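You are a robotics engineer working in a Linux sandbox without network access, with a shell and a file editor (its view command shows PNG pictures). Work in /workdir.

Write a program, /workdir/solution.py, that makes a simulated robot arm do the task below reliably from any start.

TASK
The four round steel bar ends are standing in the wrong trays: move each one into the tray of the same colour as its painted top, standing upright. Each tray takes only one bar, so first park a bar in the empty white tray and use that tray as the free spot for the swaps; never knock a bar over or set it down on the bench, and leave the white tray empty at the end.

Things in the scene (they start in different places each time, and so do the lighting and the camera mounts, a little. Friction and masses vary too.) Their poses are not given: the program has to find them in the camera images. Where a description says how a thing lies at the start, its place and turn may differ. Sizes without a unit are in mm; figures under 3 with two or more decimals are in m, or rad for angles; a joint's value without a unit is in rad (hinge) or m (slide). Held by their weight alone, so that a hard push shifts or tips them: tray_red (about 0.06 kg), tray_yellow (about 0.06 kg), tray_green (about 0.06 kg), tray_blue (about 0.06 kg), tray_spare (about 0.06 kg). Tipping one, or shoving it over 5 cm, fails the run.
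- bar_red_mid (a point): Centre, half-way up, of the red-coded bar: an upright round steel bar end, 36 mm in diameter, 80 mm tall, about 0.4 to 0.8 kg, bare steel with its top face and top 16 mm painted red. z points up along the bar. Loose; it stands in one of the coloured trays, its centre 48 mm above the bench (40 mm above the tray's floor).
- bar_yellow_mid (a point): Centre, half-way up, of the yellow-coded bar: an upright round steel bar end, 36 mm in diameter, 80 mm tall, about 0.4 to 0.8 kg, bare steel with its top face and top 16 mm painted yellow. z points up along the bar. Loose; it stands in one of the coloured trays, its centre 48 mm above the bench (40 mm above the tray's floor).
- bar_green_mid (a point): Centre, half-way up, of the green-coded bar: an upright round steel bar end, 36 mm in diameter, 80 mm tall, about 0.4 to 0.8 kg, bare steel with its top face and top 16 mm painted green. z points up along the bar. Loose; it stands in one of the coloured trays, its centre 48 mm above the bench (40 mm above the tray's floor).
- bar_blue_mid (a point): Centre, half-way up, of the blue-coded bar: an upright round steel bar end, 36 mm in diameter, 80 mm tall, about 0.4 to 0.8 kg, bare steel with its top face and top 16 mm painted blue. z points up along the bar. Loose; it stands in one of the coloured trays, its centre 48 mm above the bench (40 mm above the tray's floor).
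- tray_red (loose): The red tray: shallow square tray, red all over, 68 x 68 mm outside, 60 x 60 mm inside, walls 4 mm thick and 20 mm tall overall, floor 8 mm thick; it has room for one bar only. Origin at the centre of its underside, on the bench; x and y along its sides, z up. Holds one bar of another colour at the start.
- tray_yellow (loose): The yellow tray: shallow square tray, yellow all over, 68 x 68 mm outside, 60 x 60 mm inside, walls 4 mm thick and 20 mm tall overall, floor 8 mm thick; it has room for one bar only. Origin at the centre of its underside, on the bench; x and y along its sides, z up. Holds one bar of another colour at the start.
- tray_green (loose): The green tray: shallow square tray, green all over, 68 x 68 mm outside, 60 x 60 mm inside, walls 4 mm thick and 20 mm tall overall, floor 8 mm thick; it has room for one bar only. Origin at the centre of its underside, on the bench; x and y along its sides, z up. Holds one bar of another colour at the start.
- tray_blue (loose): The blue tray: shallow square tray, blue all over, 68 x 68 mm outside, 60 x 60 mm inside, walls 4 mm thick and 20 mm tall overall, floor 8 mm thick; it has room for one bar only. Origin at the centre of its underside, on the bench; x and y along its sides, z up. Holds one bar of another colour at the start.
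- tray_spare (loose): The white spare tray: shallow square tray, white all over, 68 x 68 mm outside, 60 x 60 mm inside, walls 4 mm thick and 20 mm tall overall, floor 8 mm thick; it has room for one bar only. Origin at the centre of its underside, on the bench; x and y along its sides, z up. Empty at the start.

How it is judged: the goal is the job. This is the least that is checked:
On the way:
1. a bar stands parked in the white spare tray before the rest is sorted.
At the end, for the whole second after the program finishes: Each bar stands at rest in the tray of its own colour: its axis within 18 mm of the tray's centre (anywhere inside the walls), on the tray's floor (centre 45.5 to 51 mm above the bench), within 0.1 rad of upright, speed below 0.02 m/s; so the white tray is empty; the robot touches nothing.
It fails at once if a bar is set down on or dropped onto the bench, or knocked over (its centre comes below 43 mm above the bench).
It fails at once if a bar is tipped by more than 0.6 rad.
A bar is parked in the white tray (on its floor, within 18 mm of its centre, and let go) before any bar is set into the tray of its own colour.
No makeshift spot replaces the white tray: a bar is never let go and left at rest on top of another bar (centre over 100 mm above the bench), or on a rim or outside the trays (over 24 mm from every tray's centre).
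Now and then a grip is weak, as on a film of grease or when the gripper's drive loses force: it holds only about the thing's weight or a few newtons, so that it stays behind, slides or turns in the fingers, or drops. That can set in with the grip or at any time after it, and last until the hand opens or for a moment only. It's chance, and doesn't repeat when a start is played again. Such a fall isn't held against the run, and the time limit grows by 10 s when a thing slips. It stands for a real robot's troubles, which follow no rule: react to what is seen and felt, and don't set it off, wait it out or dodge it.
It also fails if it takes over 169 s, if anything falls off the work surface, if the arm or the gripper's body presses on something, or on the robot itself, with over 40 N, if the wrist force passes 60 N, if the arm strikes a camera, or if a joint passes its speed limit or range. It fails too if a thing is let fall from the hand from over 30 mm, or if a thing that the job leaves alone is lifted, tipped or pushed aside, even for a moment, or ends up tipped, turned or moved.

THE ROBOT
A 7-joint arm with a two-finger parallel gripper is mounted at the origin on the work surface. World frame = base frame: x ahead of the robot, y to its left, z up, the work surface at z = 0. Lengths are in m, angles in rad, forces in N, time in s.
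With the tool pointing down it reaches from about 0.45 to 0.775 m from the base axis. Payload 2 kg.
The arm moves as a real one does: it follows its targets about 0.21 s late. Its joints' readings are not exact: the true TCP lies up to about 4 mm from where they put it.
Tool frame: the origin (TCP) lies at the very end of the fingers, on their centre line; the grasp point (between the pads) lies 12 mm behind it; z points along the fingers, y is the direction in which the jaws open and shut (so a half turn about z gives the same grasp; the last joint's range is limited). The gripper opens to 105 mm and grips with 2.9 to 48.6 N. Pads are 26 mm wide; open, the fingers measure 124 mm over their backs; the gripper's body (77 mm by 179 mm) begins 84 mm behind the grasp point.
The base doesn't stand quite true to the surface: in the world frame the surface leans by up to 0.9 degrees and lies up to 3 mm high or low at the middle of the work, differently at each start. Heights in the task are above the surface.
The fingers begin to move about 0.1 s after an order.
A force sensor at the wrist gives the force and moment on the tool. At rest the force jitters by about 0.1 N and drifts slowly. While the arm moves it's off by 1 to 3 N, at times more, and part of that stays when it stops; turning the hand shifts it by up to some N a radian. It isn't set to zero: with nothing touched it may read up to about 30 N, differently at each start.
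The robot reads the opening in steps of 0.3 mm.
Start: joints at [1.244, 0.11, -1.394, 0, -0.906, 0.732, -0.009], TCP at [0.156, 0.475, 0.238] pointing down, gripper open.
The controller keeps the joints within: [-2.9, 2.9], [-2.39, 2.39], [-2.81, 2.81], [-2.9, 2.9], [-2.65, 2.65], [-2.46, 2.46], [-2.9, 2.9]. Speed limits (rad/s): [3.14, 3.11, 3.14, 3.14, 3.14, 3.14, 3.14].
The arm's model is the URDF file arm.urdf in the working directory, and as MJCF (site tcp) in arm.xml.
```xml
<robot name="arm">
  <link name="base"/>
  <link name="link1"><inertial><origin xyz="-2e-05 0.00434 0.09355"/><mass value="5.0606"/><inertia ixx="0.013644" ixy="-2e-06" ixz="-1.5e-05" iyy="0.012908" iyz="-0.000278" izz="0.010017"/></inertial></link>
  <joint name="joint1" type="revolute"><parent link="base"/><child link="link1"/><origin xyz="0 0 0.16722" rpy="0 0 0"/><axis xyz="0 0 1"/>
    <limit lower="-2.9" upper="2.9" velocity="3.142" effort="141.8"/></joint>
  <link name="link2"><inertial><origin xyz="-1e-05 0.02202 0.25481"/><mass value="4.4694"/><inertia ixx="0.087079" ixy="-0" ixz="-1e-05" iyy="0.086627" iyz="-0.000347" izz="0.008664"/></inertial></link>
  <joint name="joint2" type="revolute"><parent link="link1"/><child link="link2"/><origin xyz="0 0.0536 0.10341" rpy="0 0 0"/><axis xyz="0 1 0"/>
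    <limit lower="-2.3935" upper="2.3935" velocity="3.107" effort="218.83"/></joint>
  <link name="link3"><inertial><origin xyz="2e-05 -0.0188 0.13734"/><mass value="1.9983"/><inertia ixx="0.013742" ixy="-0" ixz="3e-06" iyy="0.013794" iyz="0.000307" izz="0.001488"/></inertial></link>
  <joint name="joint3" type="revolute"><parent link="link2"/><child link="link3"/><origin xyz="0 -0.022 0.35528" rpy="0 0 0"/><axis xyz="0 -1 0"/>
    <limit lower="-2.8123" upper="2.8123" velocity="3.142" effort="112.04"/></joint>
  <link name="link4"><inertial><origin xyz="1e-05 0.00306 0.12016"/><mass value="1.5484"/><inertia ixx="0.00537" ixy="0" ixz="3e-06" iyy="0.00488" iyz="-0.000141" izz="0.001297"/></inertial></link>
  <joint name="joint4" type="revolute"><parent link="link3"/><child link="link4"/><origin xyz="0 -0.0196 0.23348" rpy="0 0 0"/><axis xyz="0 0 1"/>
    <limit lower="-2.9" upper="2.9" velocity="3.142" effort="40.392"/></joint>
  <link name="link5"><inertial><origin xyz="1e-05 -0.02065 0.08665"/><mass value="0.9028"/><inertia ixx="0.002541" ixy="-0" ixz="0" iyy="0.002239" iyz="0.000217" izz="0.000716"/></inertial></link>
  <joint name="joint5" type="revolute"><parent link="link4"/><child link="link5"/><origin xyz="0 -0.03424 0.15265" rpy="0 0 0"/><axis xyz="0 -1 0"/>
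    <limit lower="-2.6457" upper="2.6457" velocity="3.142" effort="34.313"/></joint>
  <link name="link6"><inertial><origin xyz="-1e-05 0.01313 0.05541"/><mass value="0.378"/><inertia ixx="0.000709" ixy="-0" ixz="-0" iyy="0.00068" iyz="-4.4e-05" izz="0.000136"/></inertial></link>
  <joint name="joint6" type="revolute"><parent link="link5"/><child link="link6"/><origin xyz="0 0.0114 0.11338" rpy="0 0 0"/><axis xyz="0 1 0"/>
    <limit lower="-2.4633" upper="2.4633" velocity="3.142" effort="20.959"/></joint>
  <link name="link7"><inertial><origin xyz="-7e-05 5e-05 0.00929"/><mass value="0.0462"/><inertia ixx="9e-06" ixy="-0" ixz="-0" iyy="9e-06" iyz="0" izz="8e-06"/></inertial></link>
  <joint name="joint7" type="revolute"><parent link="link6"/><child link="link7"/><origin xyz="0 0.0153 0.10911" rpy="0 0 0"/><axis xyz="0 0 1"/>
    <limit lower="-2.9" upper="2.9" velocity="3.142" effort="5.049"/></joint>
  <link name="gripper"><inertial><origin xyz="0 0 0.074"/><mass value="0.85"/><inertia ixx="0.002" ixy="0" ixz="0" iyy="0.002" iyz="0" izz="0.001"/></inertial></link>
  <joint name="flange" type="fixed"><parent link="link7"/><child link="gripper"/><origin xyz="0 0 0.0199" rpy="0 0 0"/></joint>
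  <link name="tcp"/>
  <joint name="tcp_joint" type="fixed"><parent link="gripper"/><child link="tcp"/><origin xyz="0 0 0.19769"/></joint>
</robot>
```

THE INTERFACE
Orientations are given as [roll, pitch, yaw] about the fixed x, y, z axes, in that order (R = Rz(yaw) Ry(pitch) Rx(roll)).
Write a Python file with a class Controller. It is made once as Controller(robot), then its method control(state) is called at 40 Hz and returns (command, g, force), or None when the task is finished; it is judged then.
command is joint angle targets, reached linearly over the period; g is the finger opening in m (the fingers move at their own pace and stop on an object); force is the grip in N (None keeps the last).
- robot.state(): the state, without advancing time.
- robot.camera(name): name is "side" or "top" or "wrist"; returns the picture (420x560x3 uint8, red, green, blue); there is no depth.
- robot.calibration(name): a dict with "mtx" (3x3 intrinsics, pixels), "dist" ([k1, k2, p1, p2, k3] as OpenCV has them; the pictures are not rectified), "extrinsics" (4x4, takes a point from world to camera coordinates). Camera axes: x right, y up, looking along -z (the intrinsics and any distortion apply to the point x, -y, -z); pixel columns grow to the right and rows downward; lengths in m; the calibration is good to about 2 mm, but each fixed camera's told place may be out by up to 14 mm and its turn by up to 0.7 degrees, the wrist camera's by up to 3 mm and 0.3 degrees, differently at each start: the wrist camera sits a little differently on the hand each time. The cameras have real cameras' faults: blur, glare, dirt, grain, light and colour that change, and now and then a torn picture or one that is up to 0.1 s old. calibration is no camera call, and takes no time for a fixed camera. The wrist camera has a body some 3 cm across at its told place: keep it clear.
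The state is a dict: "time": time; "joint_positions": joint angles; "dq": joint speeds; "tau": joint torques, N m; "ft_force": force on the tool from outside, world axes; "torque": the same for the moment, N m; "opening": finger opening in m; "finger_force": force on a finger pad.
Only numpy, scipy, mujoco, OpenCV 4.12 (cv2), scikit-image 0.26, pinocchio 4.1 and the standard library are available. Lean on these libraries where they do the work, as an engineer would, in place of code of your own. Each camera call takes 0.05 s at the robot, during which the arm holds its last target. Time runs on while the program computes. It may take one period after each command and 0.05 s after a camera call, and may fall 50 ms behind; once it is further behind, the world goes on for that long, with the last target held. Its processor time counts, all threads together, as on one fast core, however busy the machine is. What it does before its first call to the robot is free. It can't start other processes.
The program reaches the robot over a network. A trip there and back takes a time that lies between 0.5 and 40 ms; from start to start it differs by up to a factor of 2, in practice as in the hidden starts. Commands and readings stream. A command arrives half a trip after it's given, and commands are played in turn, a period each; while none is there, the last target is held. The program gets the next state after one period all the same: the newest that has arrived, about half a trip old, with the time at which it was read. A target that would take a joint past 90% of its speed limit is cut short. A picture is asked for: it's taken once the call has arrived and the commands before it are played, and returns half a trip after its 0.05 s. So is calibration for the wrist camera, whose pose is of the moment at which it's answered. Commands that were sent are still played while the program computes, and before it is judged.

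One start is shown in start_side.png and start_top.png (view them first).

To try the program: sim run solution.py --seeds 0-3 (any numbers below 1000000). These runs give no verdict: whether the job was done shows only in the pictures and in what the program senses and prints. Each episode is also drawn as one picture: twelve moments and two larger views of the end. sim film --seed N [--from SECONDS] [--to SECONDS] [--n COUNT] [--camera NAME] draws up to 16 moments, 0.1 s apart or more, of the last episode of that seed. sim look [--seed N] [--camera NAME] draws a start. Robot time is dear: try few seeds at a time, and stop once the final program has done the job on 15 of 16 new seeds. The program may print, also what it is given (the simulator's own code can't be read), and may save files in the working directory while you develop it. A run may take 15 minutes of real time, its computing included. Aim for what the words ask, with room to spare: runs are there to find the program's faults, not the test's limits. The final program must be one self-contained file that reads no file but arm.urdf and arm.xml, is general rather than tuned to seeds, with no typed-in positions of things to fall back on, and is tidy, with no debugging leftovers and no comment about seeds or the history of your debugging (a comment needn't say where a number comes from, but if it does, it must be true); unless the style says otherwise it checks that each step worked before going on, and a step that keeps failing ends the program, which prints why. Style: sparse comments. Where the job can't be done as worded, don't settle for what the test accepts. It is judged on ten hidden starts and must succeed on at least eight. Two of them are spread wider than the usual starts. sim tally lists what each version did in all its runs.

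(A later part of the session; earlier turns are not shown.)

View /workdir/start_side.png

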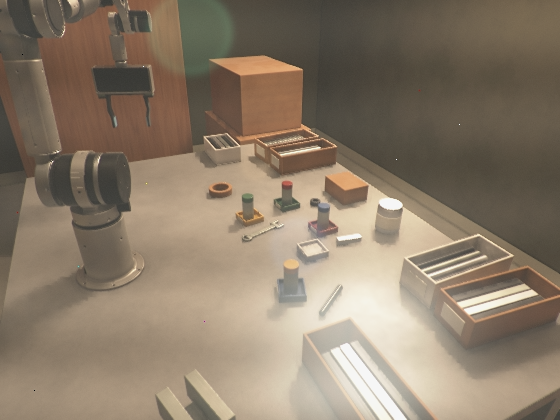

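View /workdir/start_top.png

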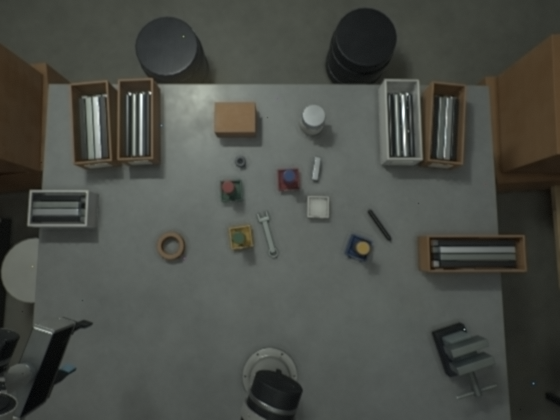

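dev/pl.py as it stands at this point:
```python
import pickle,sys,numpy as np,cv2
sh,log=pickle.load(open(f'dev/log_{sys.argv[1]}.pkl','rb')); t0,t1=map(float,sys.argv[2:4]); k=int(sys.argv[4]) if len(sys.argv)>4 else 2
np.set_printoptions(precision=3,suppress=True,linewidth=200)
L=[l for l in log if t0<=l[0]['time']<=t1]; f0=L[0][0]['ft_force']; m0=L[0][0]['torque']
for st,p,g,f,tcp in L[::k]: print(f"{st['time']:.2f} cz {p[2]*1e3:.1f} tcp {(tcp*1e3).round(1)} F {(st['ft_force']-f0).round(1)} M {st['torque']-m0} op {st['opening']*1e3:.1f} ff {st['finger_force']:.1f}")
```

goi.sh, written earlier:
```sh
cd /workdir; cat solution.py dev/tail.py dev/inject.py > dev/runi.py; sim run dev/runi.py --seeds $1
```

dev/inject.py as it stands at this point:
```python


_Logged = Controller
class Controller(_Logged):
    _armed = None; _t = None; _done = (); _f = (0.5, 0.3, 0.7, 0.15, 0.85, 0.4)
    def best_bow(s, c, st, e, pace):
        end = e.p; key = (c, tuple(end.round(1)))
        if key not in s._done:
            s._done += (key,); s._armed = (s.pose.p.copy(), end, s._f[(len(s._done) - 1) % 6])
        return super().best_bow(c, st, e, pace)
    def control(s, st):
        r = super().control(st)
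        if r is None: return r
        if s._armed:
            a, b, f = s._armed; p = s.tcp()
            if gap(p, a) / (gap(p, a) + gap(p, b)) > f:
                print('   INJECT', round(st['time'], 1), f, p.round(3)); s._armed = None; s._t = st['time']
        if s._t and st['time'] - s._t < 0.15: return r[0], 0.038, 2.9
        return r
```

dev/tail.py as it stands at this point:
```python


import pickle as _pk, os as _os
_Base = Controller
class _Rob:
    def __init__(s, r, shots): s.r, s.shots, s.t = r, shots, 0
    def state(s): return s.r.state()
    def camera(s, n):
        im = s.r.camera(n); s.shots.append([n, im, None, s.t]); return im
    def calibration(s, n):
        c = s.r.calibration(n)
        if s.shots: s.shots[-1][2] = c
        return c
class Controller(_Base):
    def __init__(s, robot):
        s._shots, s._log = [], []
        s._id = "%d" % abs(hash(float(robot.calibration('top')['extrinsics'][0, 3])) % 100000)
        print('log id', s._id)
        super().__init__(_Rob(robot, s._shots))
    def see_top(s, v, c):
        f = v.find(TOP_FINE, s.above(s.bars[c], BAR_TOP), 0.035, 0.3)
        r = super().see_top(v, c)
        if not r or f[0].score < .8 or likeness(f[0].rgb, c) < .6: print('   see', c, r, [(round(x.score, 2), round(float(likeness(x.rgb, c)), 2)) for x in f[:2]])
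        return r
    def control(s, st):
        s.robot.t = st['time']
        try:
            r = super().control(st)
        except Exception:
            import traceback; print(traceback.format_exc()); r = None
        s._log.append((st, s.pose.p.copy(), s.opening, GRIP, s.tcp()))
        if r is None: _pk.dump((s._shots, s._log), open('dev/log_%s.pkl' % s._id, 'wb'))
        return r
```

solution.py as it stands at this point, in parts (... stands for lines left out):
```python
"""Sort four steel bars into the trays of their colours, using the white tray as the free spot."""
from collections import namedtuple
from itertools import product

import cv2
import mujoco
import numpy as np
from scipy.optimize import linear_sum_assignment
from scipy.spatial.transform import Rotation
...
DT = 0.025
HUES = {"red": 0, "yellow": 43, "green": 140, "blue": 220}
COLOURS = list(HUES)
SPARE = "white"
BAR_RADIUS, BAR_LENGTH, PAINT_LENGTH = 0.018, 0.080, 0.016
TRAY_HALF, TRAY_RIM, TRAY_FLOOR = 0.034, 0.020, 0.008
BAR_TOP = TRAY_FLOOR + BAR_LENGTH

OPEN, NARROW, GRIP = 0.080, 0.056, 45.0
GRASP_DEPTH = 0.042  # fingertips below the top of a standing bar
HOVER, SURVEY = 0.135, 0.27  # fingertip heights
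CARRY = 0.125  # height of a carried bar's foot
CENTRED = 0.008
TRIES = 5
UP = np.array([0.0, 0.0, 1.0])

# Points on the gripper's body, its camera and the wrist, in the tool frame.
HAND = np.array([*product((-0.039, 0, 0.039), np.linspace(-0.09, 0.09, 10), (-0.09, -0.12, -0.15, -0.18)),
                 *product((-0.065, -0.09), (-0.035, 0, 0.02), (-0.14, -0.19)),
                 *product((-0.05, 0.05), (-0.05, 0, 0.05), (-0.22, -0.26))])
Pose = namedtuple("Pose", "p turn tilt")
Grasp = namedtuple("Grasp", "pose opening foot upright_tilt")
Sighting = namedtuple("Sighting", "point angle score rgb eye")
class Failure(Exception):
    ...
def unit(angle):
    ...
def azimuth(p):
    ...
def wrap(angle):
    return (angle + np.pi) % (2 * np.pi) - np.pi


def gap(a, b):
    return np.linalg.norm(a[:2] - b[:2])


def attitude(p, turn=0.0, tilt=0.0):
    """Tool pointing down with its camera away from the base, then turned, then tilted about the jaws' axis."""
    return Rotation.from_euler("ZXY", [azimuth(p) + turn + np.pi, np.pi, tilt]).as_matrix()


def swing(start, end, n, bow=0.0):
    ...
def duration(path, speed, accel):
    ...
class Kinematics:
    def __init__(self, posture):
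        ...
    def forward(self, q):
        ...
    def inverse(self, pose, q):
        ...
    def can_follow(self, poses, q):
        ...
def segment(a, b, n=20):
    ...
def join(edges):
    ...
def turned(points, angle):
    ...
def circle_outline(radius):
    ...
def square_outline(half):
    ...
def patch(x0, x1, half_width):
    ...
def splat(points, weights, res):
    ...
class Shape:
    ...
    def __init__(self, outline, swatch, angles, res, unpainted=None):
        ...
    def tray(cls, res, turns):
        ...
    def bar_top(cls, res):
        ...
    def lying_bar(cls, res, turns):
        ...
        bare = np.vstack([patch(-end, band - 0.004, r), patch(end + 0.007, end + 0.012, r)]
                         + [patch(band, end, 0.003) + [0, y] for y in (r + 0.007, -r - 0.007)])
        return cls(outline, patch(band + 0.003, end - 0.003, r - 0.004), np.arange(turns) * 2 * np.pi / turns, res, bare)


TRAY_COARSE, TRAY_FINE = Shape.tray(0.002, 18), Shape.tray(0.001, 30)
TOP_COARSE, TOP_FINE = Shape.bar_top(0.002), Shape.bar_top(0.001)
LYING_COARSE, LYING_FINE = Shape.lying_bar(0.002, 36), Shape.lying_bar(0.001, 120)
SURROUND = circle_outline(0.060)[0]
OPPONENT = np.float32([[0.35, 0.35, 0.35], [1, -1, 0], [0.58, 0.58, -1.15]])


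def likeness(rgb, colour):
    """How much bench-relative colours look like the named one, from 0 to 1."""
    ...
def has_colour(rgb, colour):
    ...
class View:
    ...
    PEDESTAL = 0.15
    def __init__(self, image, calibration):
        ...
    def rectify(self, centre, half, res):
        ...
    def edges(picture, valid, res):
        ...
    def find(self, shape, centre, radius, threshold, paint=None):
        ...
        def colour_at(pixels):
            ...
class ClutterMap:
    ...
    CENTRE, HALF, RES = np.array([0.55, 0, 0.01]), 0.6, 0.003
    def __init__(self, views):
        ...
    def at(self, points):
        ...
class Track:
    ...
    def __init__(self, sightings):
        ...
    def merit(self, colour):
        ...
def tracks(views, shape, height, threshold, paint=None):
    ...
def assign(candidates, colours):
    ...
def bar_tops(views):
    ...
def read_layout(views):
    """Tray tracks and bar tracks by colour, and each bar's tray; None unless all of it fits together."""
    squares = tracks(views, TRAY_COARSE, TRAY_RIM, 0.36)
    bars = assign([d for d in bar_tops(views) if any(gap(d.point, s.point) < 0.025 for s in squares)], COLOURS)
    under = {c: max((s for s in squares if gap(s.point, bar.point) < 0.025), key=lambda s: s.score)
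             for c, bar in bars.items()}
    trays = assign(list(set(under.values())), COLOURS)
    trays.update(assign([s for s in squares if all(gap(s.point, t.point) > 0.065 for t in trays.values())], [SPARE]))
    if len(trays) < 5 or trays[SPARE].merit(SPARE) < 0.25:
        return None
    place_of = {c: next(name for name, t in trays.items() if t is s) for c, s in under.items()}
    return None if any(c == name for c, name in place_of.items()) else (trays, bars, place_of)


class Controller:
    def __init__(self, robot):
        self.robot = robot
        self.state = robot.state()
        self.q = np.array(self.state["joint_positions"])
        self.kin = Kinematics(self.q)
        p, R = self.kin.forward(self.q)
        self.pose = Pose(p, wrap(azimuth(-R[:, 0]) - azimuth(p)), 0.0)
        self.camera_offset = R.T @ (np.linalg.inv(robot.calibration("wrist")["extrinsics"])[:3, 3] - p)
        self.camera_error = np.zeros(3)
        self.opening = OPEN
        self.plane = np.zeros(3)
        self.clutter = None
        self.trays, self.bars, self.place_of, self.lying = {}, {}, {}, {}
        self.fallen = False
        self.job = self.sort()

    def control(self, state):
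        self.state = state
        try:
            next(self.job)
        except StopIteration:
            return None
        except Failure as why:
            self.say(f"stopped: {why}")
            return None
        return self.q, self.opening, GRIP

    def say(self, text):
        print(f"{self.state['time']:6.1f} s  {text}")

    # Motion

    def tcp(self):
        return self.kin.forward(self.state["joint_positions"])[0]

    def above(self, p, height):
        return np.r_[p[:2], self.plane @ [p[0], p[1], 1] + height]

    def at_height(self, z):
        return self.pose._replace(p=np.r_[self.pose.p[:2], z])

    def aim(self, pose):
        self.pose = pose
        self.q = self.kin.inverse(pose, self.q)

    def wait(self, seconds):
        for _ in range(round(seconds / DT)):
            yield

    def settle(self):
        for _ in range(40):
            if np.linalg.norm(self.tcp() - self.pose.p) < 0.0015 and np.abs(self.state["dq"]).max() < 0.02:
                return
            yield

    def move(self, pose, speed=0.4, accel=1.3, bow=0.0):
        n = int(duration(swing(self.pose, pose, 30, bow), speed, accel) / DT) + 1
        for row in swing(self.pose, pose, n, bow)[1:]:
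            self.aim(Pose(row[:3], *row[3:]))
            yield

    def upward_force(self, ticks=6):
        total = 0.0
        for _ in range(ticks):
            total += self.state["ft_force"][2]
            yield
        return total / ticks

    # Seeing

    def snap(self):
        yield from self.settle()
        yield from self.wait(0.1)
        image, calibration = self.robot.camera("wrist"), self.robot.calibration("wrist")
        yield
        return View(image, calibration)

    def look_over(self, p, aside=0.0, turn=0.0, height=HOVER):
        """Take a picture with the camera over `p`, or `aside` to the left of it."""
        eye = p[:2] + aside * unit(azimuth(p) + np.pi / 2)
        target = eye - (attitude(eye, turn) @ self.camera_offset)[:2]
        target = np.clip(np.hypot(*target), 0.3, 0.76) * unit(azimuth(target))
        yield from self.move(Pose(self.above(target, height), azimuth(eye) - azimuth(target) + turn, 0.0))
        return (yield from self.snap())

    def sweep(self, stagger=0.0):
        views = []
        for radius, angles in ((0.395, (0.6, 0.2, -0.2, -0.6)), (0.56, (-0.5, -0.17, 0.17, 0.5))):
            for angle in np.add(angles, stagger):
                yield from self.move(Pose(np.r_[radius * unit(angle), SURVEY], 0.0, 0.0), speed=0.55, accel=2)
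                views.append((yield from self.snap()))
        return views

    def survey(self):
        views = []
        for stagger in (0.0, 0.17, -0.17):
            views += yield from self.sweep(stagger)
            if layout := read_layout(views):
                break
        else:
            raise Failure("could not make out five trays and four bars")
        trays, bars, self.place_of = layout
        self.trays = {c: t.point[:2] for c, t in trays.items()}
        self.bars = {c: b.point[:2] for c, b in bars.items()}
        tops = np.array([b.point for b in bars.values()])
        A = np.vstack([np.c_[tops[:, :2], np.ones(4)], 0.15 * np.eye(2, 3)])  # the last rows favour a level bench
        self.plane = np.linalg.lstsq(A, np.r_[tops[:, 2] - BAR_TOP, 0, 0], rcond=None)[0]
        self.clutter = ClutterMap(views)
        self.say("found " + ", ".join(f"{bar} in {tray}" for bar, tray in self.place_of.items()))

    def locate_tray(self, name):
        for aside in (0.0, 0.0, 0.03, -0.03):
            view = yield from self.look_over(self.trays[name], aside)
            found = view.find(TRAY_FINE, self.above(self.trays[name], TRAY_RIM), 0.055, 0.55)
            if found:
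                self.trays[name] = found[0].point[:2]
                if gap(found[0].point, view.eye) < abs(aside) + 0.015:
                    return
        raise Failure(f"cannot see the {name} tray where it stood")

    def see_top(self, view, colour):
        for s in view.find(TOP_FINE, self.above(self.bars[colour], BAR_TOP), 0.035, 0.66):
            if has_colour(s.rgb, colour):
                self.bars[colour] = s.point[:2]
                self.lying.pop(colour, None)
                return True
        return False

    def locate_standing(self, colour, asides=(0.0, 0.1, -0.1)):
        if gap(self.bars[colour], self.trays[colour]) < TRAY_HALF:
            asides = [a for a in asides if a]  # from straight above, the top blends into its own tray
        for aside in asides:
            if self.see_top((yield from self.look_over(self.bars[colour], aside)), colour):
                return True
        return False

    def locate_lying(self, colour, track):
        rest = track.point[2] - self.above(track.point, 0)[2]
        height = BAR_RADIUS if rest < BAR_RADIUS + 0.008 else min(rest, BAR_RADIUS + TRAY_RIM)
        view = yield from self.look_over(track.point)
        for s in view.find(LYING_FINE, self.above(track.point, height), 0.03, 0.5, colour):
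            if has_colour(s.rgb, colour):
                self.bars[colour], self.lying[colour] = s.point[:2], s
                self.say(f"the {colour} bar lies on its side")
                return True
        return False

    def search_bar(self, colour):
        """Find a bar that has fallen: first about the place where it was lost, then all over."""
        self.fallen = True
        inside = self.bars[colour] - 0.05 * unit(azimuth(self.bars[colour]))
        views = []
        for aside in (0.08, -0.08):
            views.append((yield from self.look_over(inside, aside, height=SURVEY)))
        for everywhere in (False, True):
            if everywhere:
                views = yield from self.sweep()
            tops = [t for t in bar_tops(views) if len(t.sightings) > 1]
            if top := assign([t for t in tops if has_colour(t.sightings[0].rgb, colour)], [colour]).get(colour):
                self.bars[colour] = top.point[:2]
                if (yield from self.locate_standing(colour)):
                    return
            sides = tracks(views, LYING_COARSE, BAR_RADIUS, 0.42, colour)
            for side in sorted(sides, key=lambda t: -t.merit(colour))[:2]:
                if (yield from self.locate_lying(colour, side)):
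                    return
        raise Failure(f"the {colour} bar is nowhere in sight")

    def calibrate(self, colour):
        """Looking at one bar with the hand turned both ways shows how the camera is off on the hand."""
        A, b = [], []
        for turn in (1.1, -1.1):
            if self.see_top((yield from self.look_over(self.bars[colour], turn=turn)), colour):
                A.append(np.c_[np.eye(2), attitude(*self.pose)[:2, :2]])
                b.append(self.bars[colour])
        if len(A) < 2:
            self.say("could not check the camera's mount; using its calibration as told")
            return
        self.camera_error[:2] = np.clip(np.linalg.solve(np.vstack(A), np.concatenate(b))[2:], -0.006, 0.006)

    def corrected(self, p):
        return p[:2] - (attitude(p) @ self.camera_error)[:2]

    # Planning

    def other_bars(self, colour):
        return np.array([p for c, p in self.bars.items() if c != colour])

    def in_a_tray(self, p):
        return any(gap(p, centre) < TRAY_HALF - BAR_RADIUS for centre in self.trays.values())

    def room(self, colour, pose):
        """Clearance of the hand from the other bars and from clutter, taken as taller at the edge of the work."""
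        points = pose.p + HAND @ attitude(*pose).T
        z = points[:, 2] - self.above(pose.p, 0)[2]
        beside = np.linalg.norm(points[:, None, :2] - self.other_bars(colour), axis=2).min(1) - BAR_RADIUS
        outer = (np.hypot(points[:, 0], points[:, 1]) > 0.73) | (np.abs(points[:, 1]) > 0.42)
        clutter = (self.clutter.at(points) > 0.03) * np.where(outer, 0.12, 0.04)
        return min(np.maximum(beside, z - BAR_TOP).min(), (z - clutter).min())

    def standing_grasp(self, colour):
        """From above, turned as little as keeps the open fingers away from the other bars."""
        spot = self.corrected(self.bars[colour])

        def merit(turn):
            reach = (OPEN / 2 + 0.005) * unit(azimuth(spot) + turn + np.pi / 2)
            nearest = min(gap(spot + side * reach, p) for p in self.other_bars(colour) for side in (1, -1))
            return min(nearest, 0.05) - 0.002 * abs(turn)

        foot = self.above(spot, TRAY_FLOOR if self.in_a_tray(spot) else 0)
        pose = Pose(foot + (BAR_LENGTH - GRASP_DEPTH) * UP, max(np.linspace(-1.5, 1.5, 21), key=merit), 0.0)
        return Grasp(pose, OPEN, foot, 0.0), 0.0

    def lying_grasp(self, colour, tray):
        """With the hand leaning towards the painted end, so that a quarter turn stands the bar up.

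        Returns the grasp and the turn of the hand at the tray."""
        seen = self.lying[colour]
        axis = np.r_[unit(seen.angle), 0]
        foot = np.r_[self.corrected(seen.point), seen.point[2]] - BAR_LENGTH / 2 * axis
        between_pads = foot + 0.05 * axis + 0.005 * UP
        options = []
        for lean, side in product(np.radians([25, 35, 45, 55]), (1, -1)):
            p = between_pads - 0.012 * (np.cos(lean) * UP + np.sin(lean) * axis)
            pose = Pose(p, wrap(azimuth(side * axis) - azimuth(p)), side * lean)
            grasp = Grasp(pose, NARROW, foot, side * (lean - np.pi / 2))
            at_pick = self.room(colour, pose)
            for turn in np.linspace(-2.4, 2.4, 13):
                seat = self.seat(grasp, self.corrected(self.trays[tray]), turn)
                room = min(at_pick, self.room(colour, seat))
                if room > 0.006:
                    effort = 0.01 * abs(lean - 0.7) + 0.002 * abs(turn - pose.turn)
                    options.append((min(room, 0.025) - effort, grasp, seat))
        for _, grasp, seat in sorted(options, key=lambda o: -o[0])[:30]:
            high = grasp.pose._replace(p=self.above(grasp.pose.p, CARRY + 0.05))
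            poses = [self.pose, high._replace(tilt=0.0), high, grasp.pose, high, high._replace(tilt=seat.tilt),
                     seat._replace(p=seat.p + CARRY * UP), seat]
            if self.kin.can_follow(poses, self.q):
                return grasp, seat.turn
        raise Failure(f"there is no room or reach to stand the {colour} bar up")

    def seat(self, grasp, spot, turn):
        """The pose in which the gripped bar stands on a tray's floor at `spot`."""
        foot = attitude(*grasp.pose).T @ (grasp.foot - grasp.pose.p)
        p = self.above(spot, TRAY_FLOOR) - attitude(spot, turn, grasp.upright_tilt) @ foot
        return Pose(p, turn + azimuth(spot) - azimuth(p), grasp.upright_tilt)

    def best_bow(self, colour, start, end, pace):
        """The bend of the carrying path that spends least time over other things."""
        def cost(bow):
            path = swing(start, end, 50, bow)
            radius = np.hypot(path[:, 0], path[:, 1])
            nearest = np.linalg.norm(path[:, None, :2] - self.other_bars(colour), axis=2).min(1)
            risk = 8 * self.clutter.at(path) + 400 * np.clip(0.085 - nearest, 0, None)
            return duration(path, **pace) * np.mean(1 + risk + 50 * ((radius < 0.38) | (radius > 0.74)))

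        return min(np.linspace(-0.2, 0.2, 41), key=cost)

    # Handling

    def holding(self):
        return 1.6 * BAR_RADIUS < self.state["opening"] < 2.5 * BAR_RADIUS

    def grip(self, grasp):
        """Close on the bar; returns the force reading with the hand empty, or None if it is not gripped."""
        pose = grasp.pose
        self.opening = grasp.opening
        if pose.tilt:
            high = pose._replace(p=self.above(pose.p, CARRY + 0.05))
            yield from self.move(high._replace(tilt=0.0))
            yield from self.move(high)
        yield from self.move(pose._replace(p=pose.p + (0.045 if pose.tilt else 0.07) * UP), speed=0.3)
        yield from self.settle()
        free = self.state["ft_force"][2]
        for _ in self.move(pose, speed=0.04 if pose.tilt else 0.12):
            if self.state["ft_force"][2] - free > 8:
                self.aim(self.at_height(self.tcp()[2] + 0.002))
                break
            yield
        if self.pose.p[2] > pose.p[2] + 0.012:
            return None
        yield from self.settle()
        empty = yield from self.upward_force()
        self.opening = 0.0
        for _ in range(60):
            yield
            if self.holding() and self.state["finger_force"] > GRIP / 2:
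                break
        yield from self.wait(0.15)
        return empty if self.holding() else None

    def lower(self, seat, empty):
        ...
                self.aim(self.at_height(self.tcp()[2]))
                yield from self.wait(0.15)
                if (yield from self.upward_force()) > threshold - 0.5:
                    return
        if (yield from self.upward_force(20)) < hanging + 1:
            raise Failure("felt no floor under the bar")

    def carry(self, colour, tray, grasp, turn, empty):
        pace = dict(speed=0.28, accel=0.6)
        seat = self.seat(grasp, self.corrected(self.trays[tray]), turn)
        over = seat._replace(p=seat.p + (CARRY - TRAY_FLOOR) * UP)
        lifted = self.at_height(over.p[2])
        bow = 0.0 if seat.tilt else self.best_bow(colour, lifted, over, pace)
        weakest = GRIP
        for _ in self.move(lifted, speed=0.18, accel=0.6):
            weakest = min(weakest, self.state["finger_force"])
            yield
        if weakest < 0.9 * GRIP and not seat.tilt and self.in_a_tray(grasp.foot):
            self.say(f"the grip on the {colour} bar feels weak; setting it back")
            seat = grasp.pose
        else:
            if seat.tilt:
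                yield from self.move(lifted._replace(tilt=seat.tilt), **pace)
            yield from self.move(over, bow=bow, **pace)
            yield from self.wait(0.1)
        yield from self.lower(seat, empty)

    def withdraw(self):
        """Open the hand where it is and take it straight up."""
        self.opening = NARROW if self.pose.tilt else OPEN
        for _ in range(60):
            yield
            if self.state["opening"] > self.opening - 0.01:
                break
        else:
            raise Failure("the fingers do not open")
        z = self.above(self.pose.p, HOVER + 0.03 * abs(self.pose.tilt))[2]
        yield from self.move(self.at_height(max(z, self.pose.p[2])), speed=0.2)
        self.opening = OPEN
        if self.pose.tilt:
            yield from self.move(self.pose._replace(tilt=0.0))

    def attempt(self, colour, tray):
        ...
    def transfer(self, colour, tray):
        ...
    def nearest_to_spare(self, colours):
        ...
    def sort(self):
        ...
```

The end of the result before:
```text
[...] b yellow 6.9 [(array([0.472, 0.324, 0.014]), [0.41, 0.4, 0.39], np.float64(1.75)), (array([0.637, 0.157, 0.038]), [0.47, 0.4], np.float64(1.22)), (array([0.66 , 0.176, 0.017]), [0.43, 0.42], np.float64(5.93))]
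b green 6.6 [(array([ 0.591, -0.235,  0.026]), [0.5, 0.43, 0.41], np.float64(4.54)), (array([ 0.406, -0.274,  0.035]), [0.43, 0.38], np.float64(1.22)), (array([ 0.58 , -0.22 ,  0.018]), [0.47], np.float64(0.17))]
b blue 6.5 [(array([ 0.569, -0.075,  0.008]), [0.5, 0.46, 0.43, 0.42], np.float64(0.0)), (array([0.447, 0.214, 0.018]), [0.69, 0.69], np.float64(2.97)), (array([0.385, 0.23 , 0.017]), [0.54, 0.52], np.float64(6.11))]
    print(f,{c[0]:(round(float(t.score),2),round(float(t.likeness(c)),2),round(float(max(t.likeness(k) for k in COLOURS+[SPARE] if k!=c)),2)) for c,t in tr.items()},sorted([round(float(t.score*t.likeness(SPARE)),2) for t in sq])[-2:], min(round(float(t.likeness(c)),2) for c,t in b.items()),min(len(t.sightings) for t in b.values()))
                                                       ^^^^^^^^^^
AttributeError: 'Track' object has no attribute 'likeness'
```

```bash
cd /workdir; python3 - <<'E'
s=open('solution.py').read()
a=s.index('    def locate_lying'); b=s.index('    def search_bar')
s=s[:a]+'''    def locate_lying(self, colour, near):
        on_tray = any(gap(near, centre) < TRAY_HALF for centre in self.trays.values())
        centre = self.above(near, BAR_RADIUS + on_tray * (TRAY_RIM + TRAY_FLOOR) / 2)
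        view = yield from self.look_over(near)
        for s in view.find(LYING_FINE, centre, 0.07, 0.58, colour):
            if has_colour(s.rgb, colour):
                self.bars[colour], self.lying[colour] = s.point[:2], s
                self.say(f"the {colour} bar lies on its side")
                return True
        return False

'''+s[b:]
s=s.replace('''            sides = tracks(views, LYING_COARSE, BAR_RADIUS, 0.42, colour)
            for side in sorted(sides, key=lambda t: -t.merit(colour))[:2]:
                if (yield from self.locate_lying(colour, side)):''','''            for side in tracks(views, LYING_COARSE, BAR_RADIUS, 0.55, colour)[:2]:
                if (yield from self.locate_lying(colour, side.point)):''')
s=s.replace("Shape.lying_bar(0.001, 120)","Shape.lying_bar(0.0015, 90)")
open('solution.py','w').write(s)
t=open('dev/tail.py').read()
t=t.replace("    def control(s, st):","""    def lying_grasp(s, c, t):
        g, turn = super().lying_grasp(c, t); l = s.lying[c]
        print('   lying', l.point.round(3), round(l.angle, 2), round(l.score, 2), 'turn/tilt', round(g.pose.turn, 2), round(g.pose.tilt, 2), round(turn, 2))
        return g, turn
    def control(s, st):""")
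open('dev/tail.py','w').write(t)
t=open('dev/inject.py').read()
t=t.replace("if key not in s._done:","if key not in s._done and len(s._done) < 2:")
open('dev/inject.py','w').write(t)
E
bash dev/goi.sh 13-14
```

```text
seed 13: ran (105.91 s, 13.58 s of it while the program computed)
  peaks (forces smoothed over 0.04 s; joint_speed as a share of its limit): {'wrist_N': 25.2, 'joint_speed': 0.49}
  printed:
    log id 61701
      10.4 s  found red in blue, yellow in green, green in red, blue in yellow
       INJECT 25.6 0.5 [0.458 0.043 0.167]
      25.9 s  the blue bar is not in the fingers
       see blue False []
       see blue False [(0.31, 0.0), (0.3, 0.0)]
      35.1 s  the blue bar lies on its side
       lying [0.474 0.075 0.022] 5.38 0.74 turn/tilt 2.08 -0.61 2.01
      43.6 s  the blue bar is not in the fingers
      52.9 s  the blue bar lies on its side
       lying [0.474 0.075 0.022] 5.38 0.74 turn/tilt 2.08 -0.61 2.01
      60.3 s  the blue bar is not in the fingers
      69.5 s  the blue bar lies on its side
       lying [0.474 0.074 0.022] 5.38 0.73 turn/tilt 2.08 -0.61 2.01
      76.9 s  the blue bar is not in the fingers
      86.1 s  the blue bar lies on its side
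       lying [0.474 0.074 0.022] 5.38 0.74 turn/tilt 2.08 -0.61 2.01
      93.5 s  the blue bar is not in the fingers
     102.7 s  the blue bar lies on its side
     104.4 s  stopped: could not get the blue bar into the white tray in 5 tries
seed 14: ran (57.32 s, 10.75 s of it while the program computed)
  peaks (forces smoothed over 0.04 s; joint_speed as a share of its limit): {'wrist_N': 6.31, 'joint_speed': 0.49}
  printed:
    log id 3824
      10.4 s  found red in blue, yellow in green, green in red, blue in yellow
       INJECT 25.2 0.5 [0.624 0.211 0.167]
      25.6 s  the blue bar is not in the fingers
       see blue False []
       see blue False [(0.52, 0.03), (0.31, 0.1)]
      51.4 s  the blue bar lies on its side
      55.8 s  stopped: cannot see the white tray where it stood
seed 13 drawn, picture: /workdir/pics/film_22_13.png
seed 14 drawn, picture: /workdir/pics/film_22_14.png
2 run
```

```bash
cd /workdir; python3 -c "
import pickle,cv2,numpy as np
R=[]
for i,K in ((61701,(13,15,16)),(3824,(14,-5,-4))):
    sh,log=pickle.load(open(f'dev/log_{i}.pkl','rb')); print(len(sh),[round(s[3]) for s in sh]); R.append(np.hstack([sh[k][1] for k in K]))
cv2.imwrite('dev/m.png',np.vstack(R)[...,::-1])"; python3 dev/pl.py 61701 42.4 44 3
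```

View /workdir/dev/m.png

```text
35 [1, 3, 4, 5, 6, 8, 9, 10, 14, 17, 19, 21, 28, 29, 31, 32, 35, 37, 38, 48, 50, 53, 54, 65, 66, 69, 71, 82, 83, 86, 88, 98, 100, 103, 104]
29 [1, 3, 4, 5, 6, 8, 9, 10, 14, 17, 19, 21, 27, 29, 30, 31, 34, 36, 37, 38, 39, 41, 42, 43, 51, 53, 54, 55, 56]
42.41 cz 60.9 tcp [475.2  72.8  62.6] F [0. 0. 0.] M [0. 0. 0.] op 55.8 ff 0.0
42.48 cz 59.7 tcp [475.1  72.8  62.2] F [ 0.1  0.  -0.1] M [ 0.007 -0.008  0.011] op 55.8 ff 0.0
42.56 cz 58.1 tcp [475.   72.8  61.6] F [ 0.2 -0.2 -0.1] M [0.001 0.003 0.01 ] op 55.8 ff 0.0
42.63 cz 56.2 tcp [475.   72.7  60.6] F [ 0.1 -0.1 -0.2] M [ 0.014 -0.01   0.009] op 55.8 ff 0.0
42.71 cz 54.1 tcp [475.1  72.7  59.3] F [-0.1  0.2  0.1] M [-0.003  0.008 -0.006] op 55.8 ff 0.0
42.78 cz 51.6 tcp [475.   72.9  57.7] F [-0.4  0.2  0.2] M [-0.011 -0.001 -0.007] op 55.8 ff 0.0
42.86 cz 49.0 tcp [474.9  73.3  55.8] F [0. 0. 0.] M [ 0.017 -0.001 -0.007] op 55.8 ff 0.0
42.93 cz 46.2 tcp [474.9  73.5  53.6] F [-0.   0.1 -0.1] M [ 0.008 -0.014 -0.007] op 55.8 ff 0.0
43.01 cz 43.3 tcp [474.8  73.6  51.2] F [ 0.1 -0.1  0.1] M [-0.006  0.013 -0.005] op 55.8 ff 0.0
43.08 cz 40.3 tcp [474.8  73.6  48.5] F [-0.   0.   0.1] M [-0.002 -0.023 -0.018] op 55.8 ff 0.0
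43.16 cz 37.3 tcp [474.8  73.6  45.8] F [ 0.1  0.1 -0.2] M [-0.011  0.01  -0.001] op 55.8 ff 0.0
43.23 cz 34.4 tcp [474.8  73.6  42.9] F [0.  0.1 0.1] M [-0.004  0.    -0.007] op 55.8 ff 0.0
43.31 cz 31.5 tcp [474.8  73.6  40. ] F [ 0.  -0.2 -0.2] M [ 0.005 -0.002 -0.013] op 55.8 ff 0.0
43.38 cz 28.9 tcp [474.8  73.6  37.1] F [-0.  -0.4 -0.5] M [-0.02  -0.01  -0.004] op 55.8 ff 0.0
43.46 cz 26.3 tcp [474.8  73.6  34.2] F [-0.2 -0.3 -0.3] M [-0.005 -0.016  0.009] op 55.8 ff 0.0
43.53 cz 24.1 tcp [474.8  73.6  31.4] F [ 0.2 -0.2 -0. ] M [-0.007 -0.03   0.004] op 55.8 ff 0.0
43.61 cz 32.5 tcp [474.4  73.8  30. ] F [ 4.3 -1.7 21.2] M [ 1.147  1.247 -0.15 ] op 55.8 ff 10.6
43.68 cz 35.3 tcp [474.3  73.8  29.8] F [ 4.9 -2.  24.5] M [ 1.338  1.459 -0.175] op 55.8 ff 12.3
43.76 cz 41.5 tcp [474.2  73.8  29.8] F [ 5.  -2.  24.6] M [ 1.356  1.442 -0.174] op 55.8 ff 12.4
43.83 cz 50.6 tcp [474.4  73.7  30.2] F [ 0.6 -0.7 11. ] M [0.684 0.997 0.027] op 55.8 ff 5.7
43.91 cz 62.2 tcp [474.9  73.6  31.7] F [ 0.4 -0.5 -0.8] M [-0.027 -0.058 -0.028] op 55.8 ff 0.0
43.98 cz 75.5 tcp [472.6  74.1  37.5] F [-0.5 -0.6 -1.5] M [-0.039 -0.014  0.014] op 55.8 ff 0.0
```

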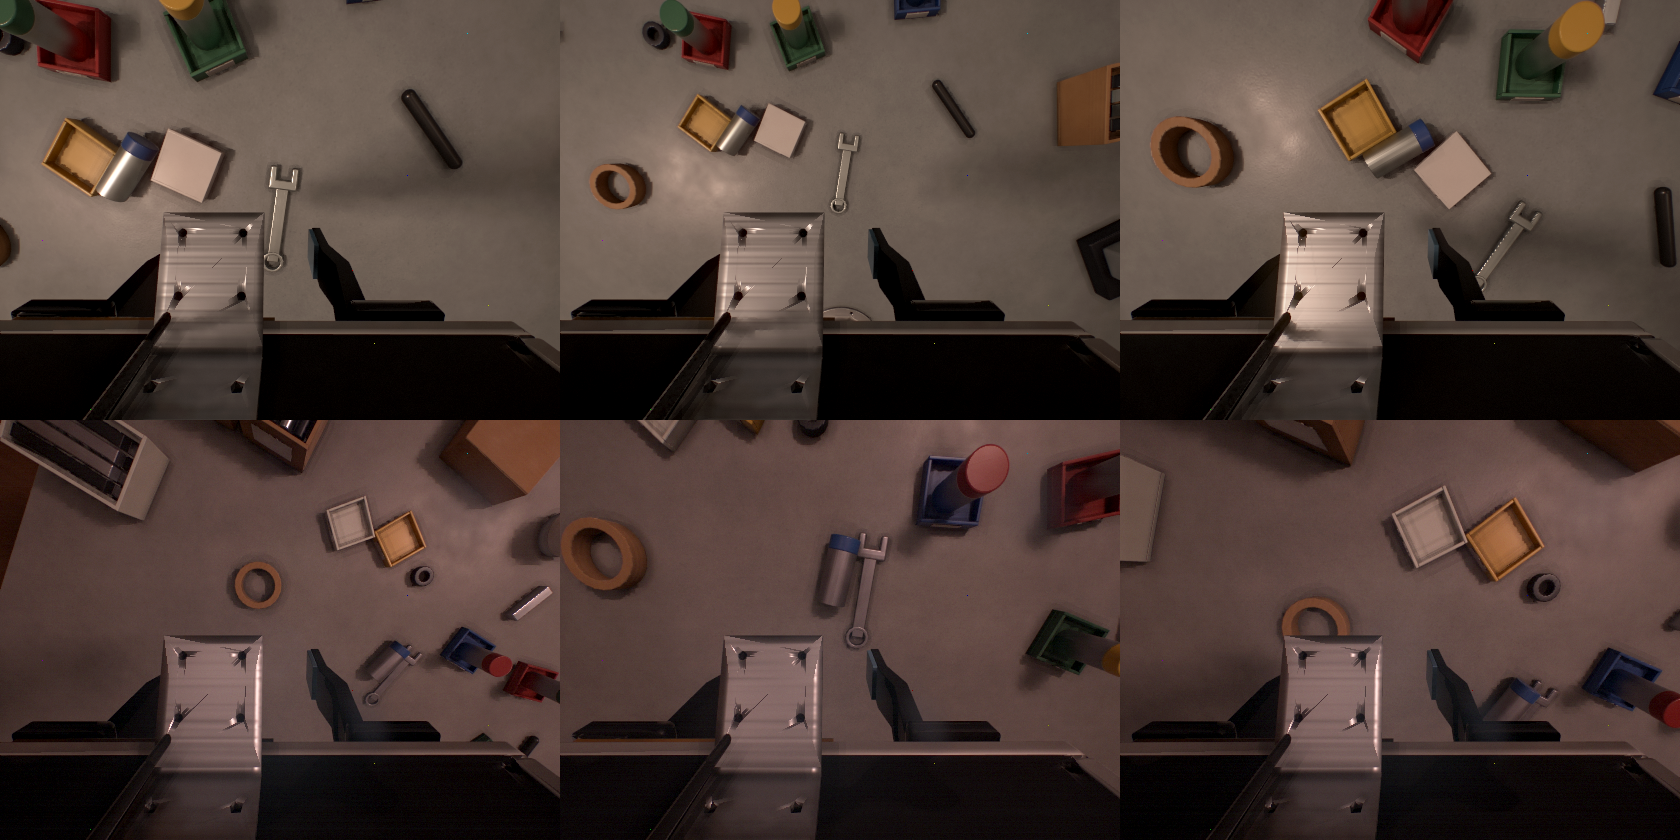

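```bash
cd /workdir; python3 - <<'E'
s=open('solution.py').read()
def rep(a,b):
    global s
    assert s.count(a)==1,a
    s=s.replace(a,b)
def between(a,b,new):
    global s
    i=s.index(a); j=s.index(b,i); s=s[:i]+new+s[j:]
rep('''CARRY = 0.125  # height of a carried bar's foot
''','''LOW, HIGH = 0.058, 0.125  # heights of a carried bar's foot: round the other bars, or over them
CARRY_PACE = dict(speed=0.24, accel=0.55)
''')
s=s.replace("CARRY + 0.05","HIGH + 0.05").replace("seat.p + CARRY * UP","seat.p + HIGH * UP")
rep('''def attitude(''','''def at_the_fringe(points):
    """Outside the patch of bench that the trays stand on, where things may be tall."""
    return (np.hypot(points[:, 0], points[:, 1]) > 0.70) | (np.abs(points[:, 1]) > 0.40)


def attitude(''')
rep('''        outer = (np.hypot(points[:, 0], points[:, 1]) > 0.73) | (np.abs(points[:, 1]) > 0.42)
        clutter = (self.clutter.at(points) > 0.03) * np.where(outer, 0.12, 0.04)
''','''        clutter = (self.clutter.at(points) > 0.03) * np.where(at_the_fringe(points), 0.12, 0.04)
''')
rep('from clutter, taken as taller at the edge of the work."""','from clutter."""')
between("    def best_bow","    # Handling",'''    def route(self, colour, start, end):
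        """The bend and height of the carrying path with the least harm in a fall: short, low and over bare bench."""
        options = []
        for bow in np.linspace(-0.2, 0.2, 41):
            path = swing(start, end, 60, bow)
            radius = np.hypot(path[:, 0], path[:, 1])
            nearest = np.linalg.norm(path[:, None, :2] - self.other_bars(colour), axis=2).min(1)
            under_way = np.minimum(*(np.linalg.norm(path[:, :2] - v.p[:2], axis=1) for v in (start, end))) > TRAY_HALF
            low = nearest.min() > 0.062 and not (at_the_fringe(path) & under_way).any()
            risk = 8 * self.clutter.at(path) + 400 * np.clip(0.085 - nearest, 0, None)
            risk += 50 * ((radius < 0.36) | (radius > 0.74)) * under_way
            options.append((duration(path, **CARRY_PACE) * np.mean(1 + risk) * (1 if low else 2), bow, low))
        _, bow, low = min(options)
        return bow, LOW if low else HIGH

''')
between("    def carry(","    def withdraw",'''    def carry(self, colour, tray, grasp, turn, empty):
        seat = self.seat(grasp, self.corrected(self.trays[tray]), turn)
        bow, height = (0.0, HIGH) if seat.tilt else self.route(colour, grasp.pose, seat)
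        over = seat._replace(p=seat.p + (height - TRAY_FLOOR) * UP)
        lifted = self.at_height(over.p[2] + self.plane[:2] @ (grasp.pose.p - seat.p)[:2])
        weakest = GRIP
        for _ in chain(self.move(lifted, speed=0.18, accel=0.6), self.settle()):
            weakest = min(weakest, self.state["finger_force"])
            yield
        if weakest < 0.9 * GRIP and not seat.tilt and self.in_a_tray(grasp.foot):
            self.say(f"the grip on the {colour} bar feels weak; setting it back")
            seat = grasp.pose
        else:
            if seat.tilt:
                yield from self.move(lifted._replace(tilt=seat.tilt), **CARRY_PACE)
            yield from self.move(over, bow=bow, **CARRY_PACE)
            yield from self.wait(0.1)
        yield from self.lower(seat, empty)

''')
rep("import product","import chain, product")
between("        between_pads =","        for _, grasp, seat in sorted",'''        across = (NARROW / 2 + 0.005) * np.cross(UP, axis)
        options = []
        for along, lean, side in product((0.04, 0.05, 0.065), np.radians([25, 35, 45, 55]), (1, -1)):
            p = foot + along * axis + 0.005 * UP - 0.012 * (np.cos(lean) * UP + np.sin(lean) * axis)
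            pose = Pose(p, wrap(azimuth(side * axis) - azimuth(p)), side * lean)
            grasp = Grasp(pose, NARROW, foot, side * (lean - np.pi / 2))
            at_pick = self.room(colour, pose)
            off_trays = min(gap(p + s * across, centre) for centre in self.trays.values() for s in (1, -1))
            for turn in np.linspace(-2.4, 2.4, 13):
                seat = self.seat(grasp, self.corrected(self.trays[tray]), turn)
                room = min(at_pick, self.room(colour, seat))
                if room > 0.006:
                    effort = 0.01 * abs(lean - 0.7) + 0.002 * abs(turn - pose.turn) + 0.1 * abs(along - 0.05)
                    options.append((min(room, 0.025) + min(off_trays, 0.06) - effort, grasp, seat))
''')
rep("[:30]:","[:60]:")
between("    def locate_tray","    def see_top",'''    def locate_tray(self, name):
        for aside, reach in ((0.0, 0.04), (0.0, 0.12), (0.03, 0.04), (-0.03, 0.12), (0.0, 0.04)):
            view = yield from self.look_over(self.trays[name], aside)
            found = [s for s in view.find(TRAY_FINE, self.above(self.trays[name], TRAY_RIM), reach, 0.55)
                     if gap(s.point, self.trays[name]) < 0.04 or likeness(s.rgb, name) > 0.5]
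            if found:
                self.trays[name] = found[0].point[:2]
                if gap(found[0].point, view.eye) < abs(aside) + 0.015:
                    return
        raise Failure(f"cannot see the {name} tray where it stood")

''')
open('solution.py','w').write(s)
t=open('dev/inject.py').read()
t=t.replace("def best_bow(s, c, st, e, pace)","def route(s, c, st, e)").replace("best_bow(c, st, e, pace)","route(c, st, e)").replace("len(s._done) < 2","len(s._done) < 3")
open('dev/inject.py','w').write(t)
t=open('dev/tail.py').read()
t=t.replace("    def control(s, st):","""    def route(s, *a):
        r = super().route(*a); s._routes = getattr(s, '_routes', []) + [(round(float(r[0]), 2), r[1])]
        return r
    def control(s, st):""").replace("        if r is None: _pk","        if r is None: print('   routes', getattr(s, '_routes', None)); _pk")
open('dev/tail.py','w').write(t)
E
bash dev/goi.sh 14-17
```

```text
seed 14: stopped at 189.01 s: out of time (189.01 s, 14.16 s of it while the program computed)
  peaks (forces smoothed over 0.04 s; joint_speed as a share of its limit): {'wrist_N': 6.16, 'joint_speed': 0.5}
  printed:
    log id 3824
      10.4 s  found red in blue, yellow in green, green in red, blue in yellow
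       INJECT 25.1 0.5 [0.624 0.211 0.1  ]
      25.5 s  the blue bar is not in the fingers
       see blue False [(0.38, 0.14), (0.3, 0.32)]
       see blue False []
      34.7 s  the blue bar lies on its side
       lying [0.562 0.255 0.036] 2.72 0.69 turn/tilt 2.27 0.61 1.19
      68.5 s  the blue bar stands in the white tray, 0.5 mm off centre
       INJECT 77.1 0.3 [ 0.39  -0.109  0.102]
      77.5 s  the yellow bar is not in the fingers
      84.3 s  the yellow bar lies on its side
       lying [ 0.478 -0.023  0.023] 1.33 0.65 turn/tilt -1.77 -0.61 -2.4
     109.8 s  the yellow bar stands in the yellow tray, 1.2 mm off centre
       INJECT 118.2 0.7 [ 0.461 -0.269  0.104]
     118.6 s  the green bar is not in the fingers
       see green False [(0.4, 0.88), (0.39, 0.01)]
       see green False []
     128.2 s  the green bar lies on its side
       lying [ 0.398 -0.259  0.038] 2.93 0.7 turn/tilt 0.38 -0.61 0.4
       see green False [(0.35, 0.96), (0.35, 0.95)]
       see green False [(0.41, 0.72)]
     155.8 s  the green bar lies on its side
       lying [ 0.478 -0.287  0.024] 6.14 0.59 turn/tilt 0.4 0.44 0.79
       see green False [(0.32, 0.02)]
       see green False [(0.36, 0.05), (0.31, 0.02)]
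     184.7 s  the green bar lies on its side
       lying [ 0.409 -0.275  0.038] 6.07 0.74 turn/tilt 0.37 0.61 0.4
seed 15: ran (78.11 s, 7.88 s of it while the program computed)
  peaks (forces smoothed over 0.04 s; joint_speed as a share of its limit): {'wrist_N': 8.86, 'joint_speed': 0.49}
  printed:
    log id 22218
      10.4 s  found red in blue, yellow in green, green in yellow, blue in red
       INJECT 25.6 0.5 [0.488 0.051 0.098]
      26.0 s  the blue bar is not in the fingers
       see blue False []
       see blue False []
      35.1 s  the blue bar lies on its side
       lying [0.505 0.065 0.019] 4.96 0.73 turn/tilt -1.44 0.44 -1.19
      59.0 s  the blue bar stands in the white tray, 2.6 mm off centre
       INJECT 65.9 0.3 [ 0.551 -0.038  0.098]
      66.2 s  the red bar is not in the fingers
      72.9 s  the red bar lies on its side
      76.4 s  stopped: there is no room or reach to stand the red bar up
       routes [(0.0, 0.058), (0.01, 0.058)]
seed 16: ran (103.05 s, 7.37 s of it while the program computed)
  peaks (forces smoothed over 0.04 s; joint_speed as a share of its limit): {'wrist_N': 8.19, 'joint_speed': 0.49}
  printed:
    log id 66739
      10.4 s  found red in blue, yellow in green, green in yellow, blue in red
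       INJECT 25.4 0.5 [0.509 0.12  0.104]
      25.8 s  the yellow bar is not in the fingers
      32.5 s  the yellow bar lies on its side
       lying [0.474 0.136 0.024] 4.96 0.71 turn/tilt -1.6 0.61 -1.99
      57.3 s  the yellow bar stands in the white tray, 2.3 mm off centre
       INJECT 64.6 0.3 [0.649 0.15  0.105]
      64.9 s  the green bar is not in the fingers
       see green True [(0.77, 0.73)]
      81.9 s  the green bar stands in the green tray, 0.4 mm off centre
       INJECT 90.0 0.7 [0.626 0.227 0.103]
      90.4 s  the yellow bar is not in the fingers
       see yellow False [(0.35, 0.85)]
       see yellow False []
     100.2 s  the yellow bar lies on its side
     101.5 s  stopped: there is no room or reach to stand the yellow bar up
       routes [(0.02, 0.058), (-0.01, 0.058), (0.0, 0.058), (0.04, 0.058)]
seed 17: ran (127.63 s, 9.51 s of it while the program computed)
  peaks (forces smoothed over 0.04 s; joint_speed as a share of its limit): {'wrist_N': 7.56, 'joint_speed': 0.49}
  printed:
    log id 13848
      10.5 s  found red in green, yellow in blue, green in yellow, blue in red
       INJECT 25.8 0.5 [ 0.525 -0.099  0.1  ]
      26.2 s  the blue bar is not in the fingers
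       see blue False [(0.42, 0.0)]
       see blue False [(0.35, 0.0)]
      35.8 s  the blue bar lies on its side
       lying [ 0.56  -0.022  0.037] 1.33 0.67 turn/tilt 1.33 0.61 1.19
      67.3 s  the blue bar stands in the white tray, 0.4 mm off centre
       INJECT 74.0 0.3 [ 0.572 -0.237  0.1  ]
      74.3 s  the red bar is not in the fingers
      81.1 s  the red bar lies on its side
       lying [ 0.549 -0.291  0.019] 4.26 0.71 turn/tilt 1.63 -0.79 1.61
     104.8 s  the red bar stands in the red tray, 1.6 mm off centre
       INJECT 115.2 0.7 [ 0.644 -0.095  0.099]
     115.6 s  the green bar is not in the fingers
     122.9 s  the green bar lies on its side
     125.8 s  stopped: there is no room or reach to stand the green bar up
       routes [(0.01, 0.058), (0.0, 0.058), (0.01, 0.058), (0.0, 0.058)]
seed 14 drawn, picture: /workdir/pics/film_26_14.png
seed 15 drawn, picture: /workdir/pics/film_26_15.png
seed 16 drawn, picture: /workdir/pics/film_26_16.png
seed 17 drawn, picture: /workdir/pics/film_26_17.png
4 run
```

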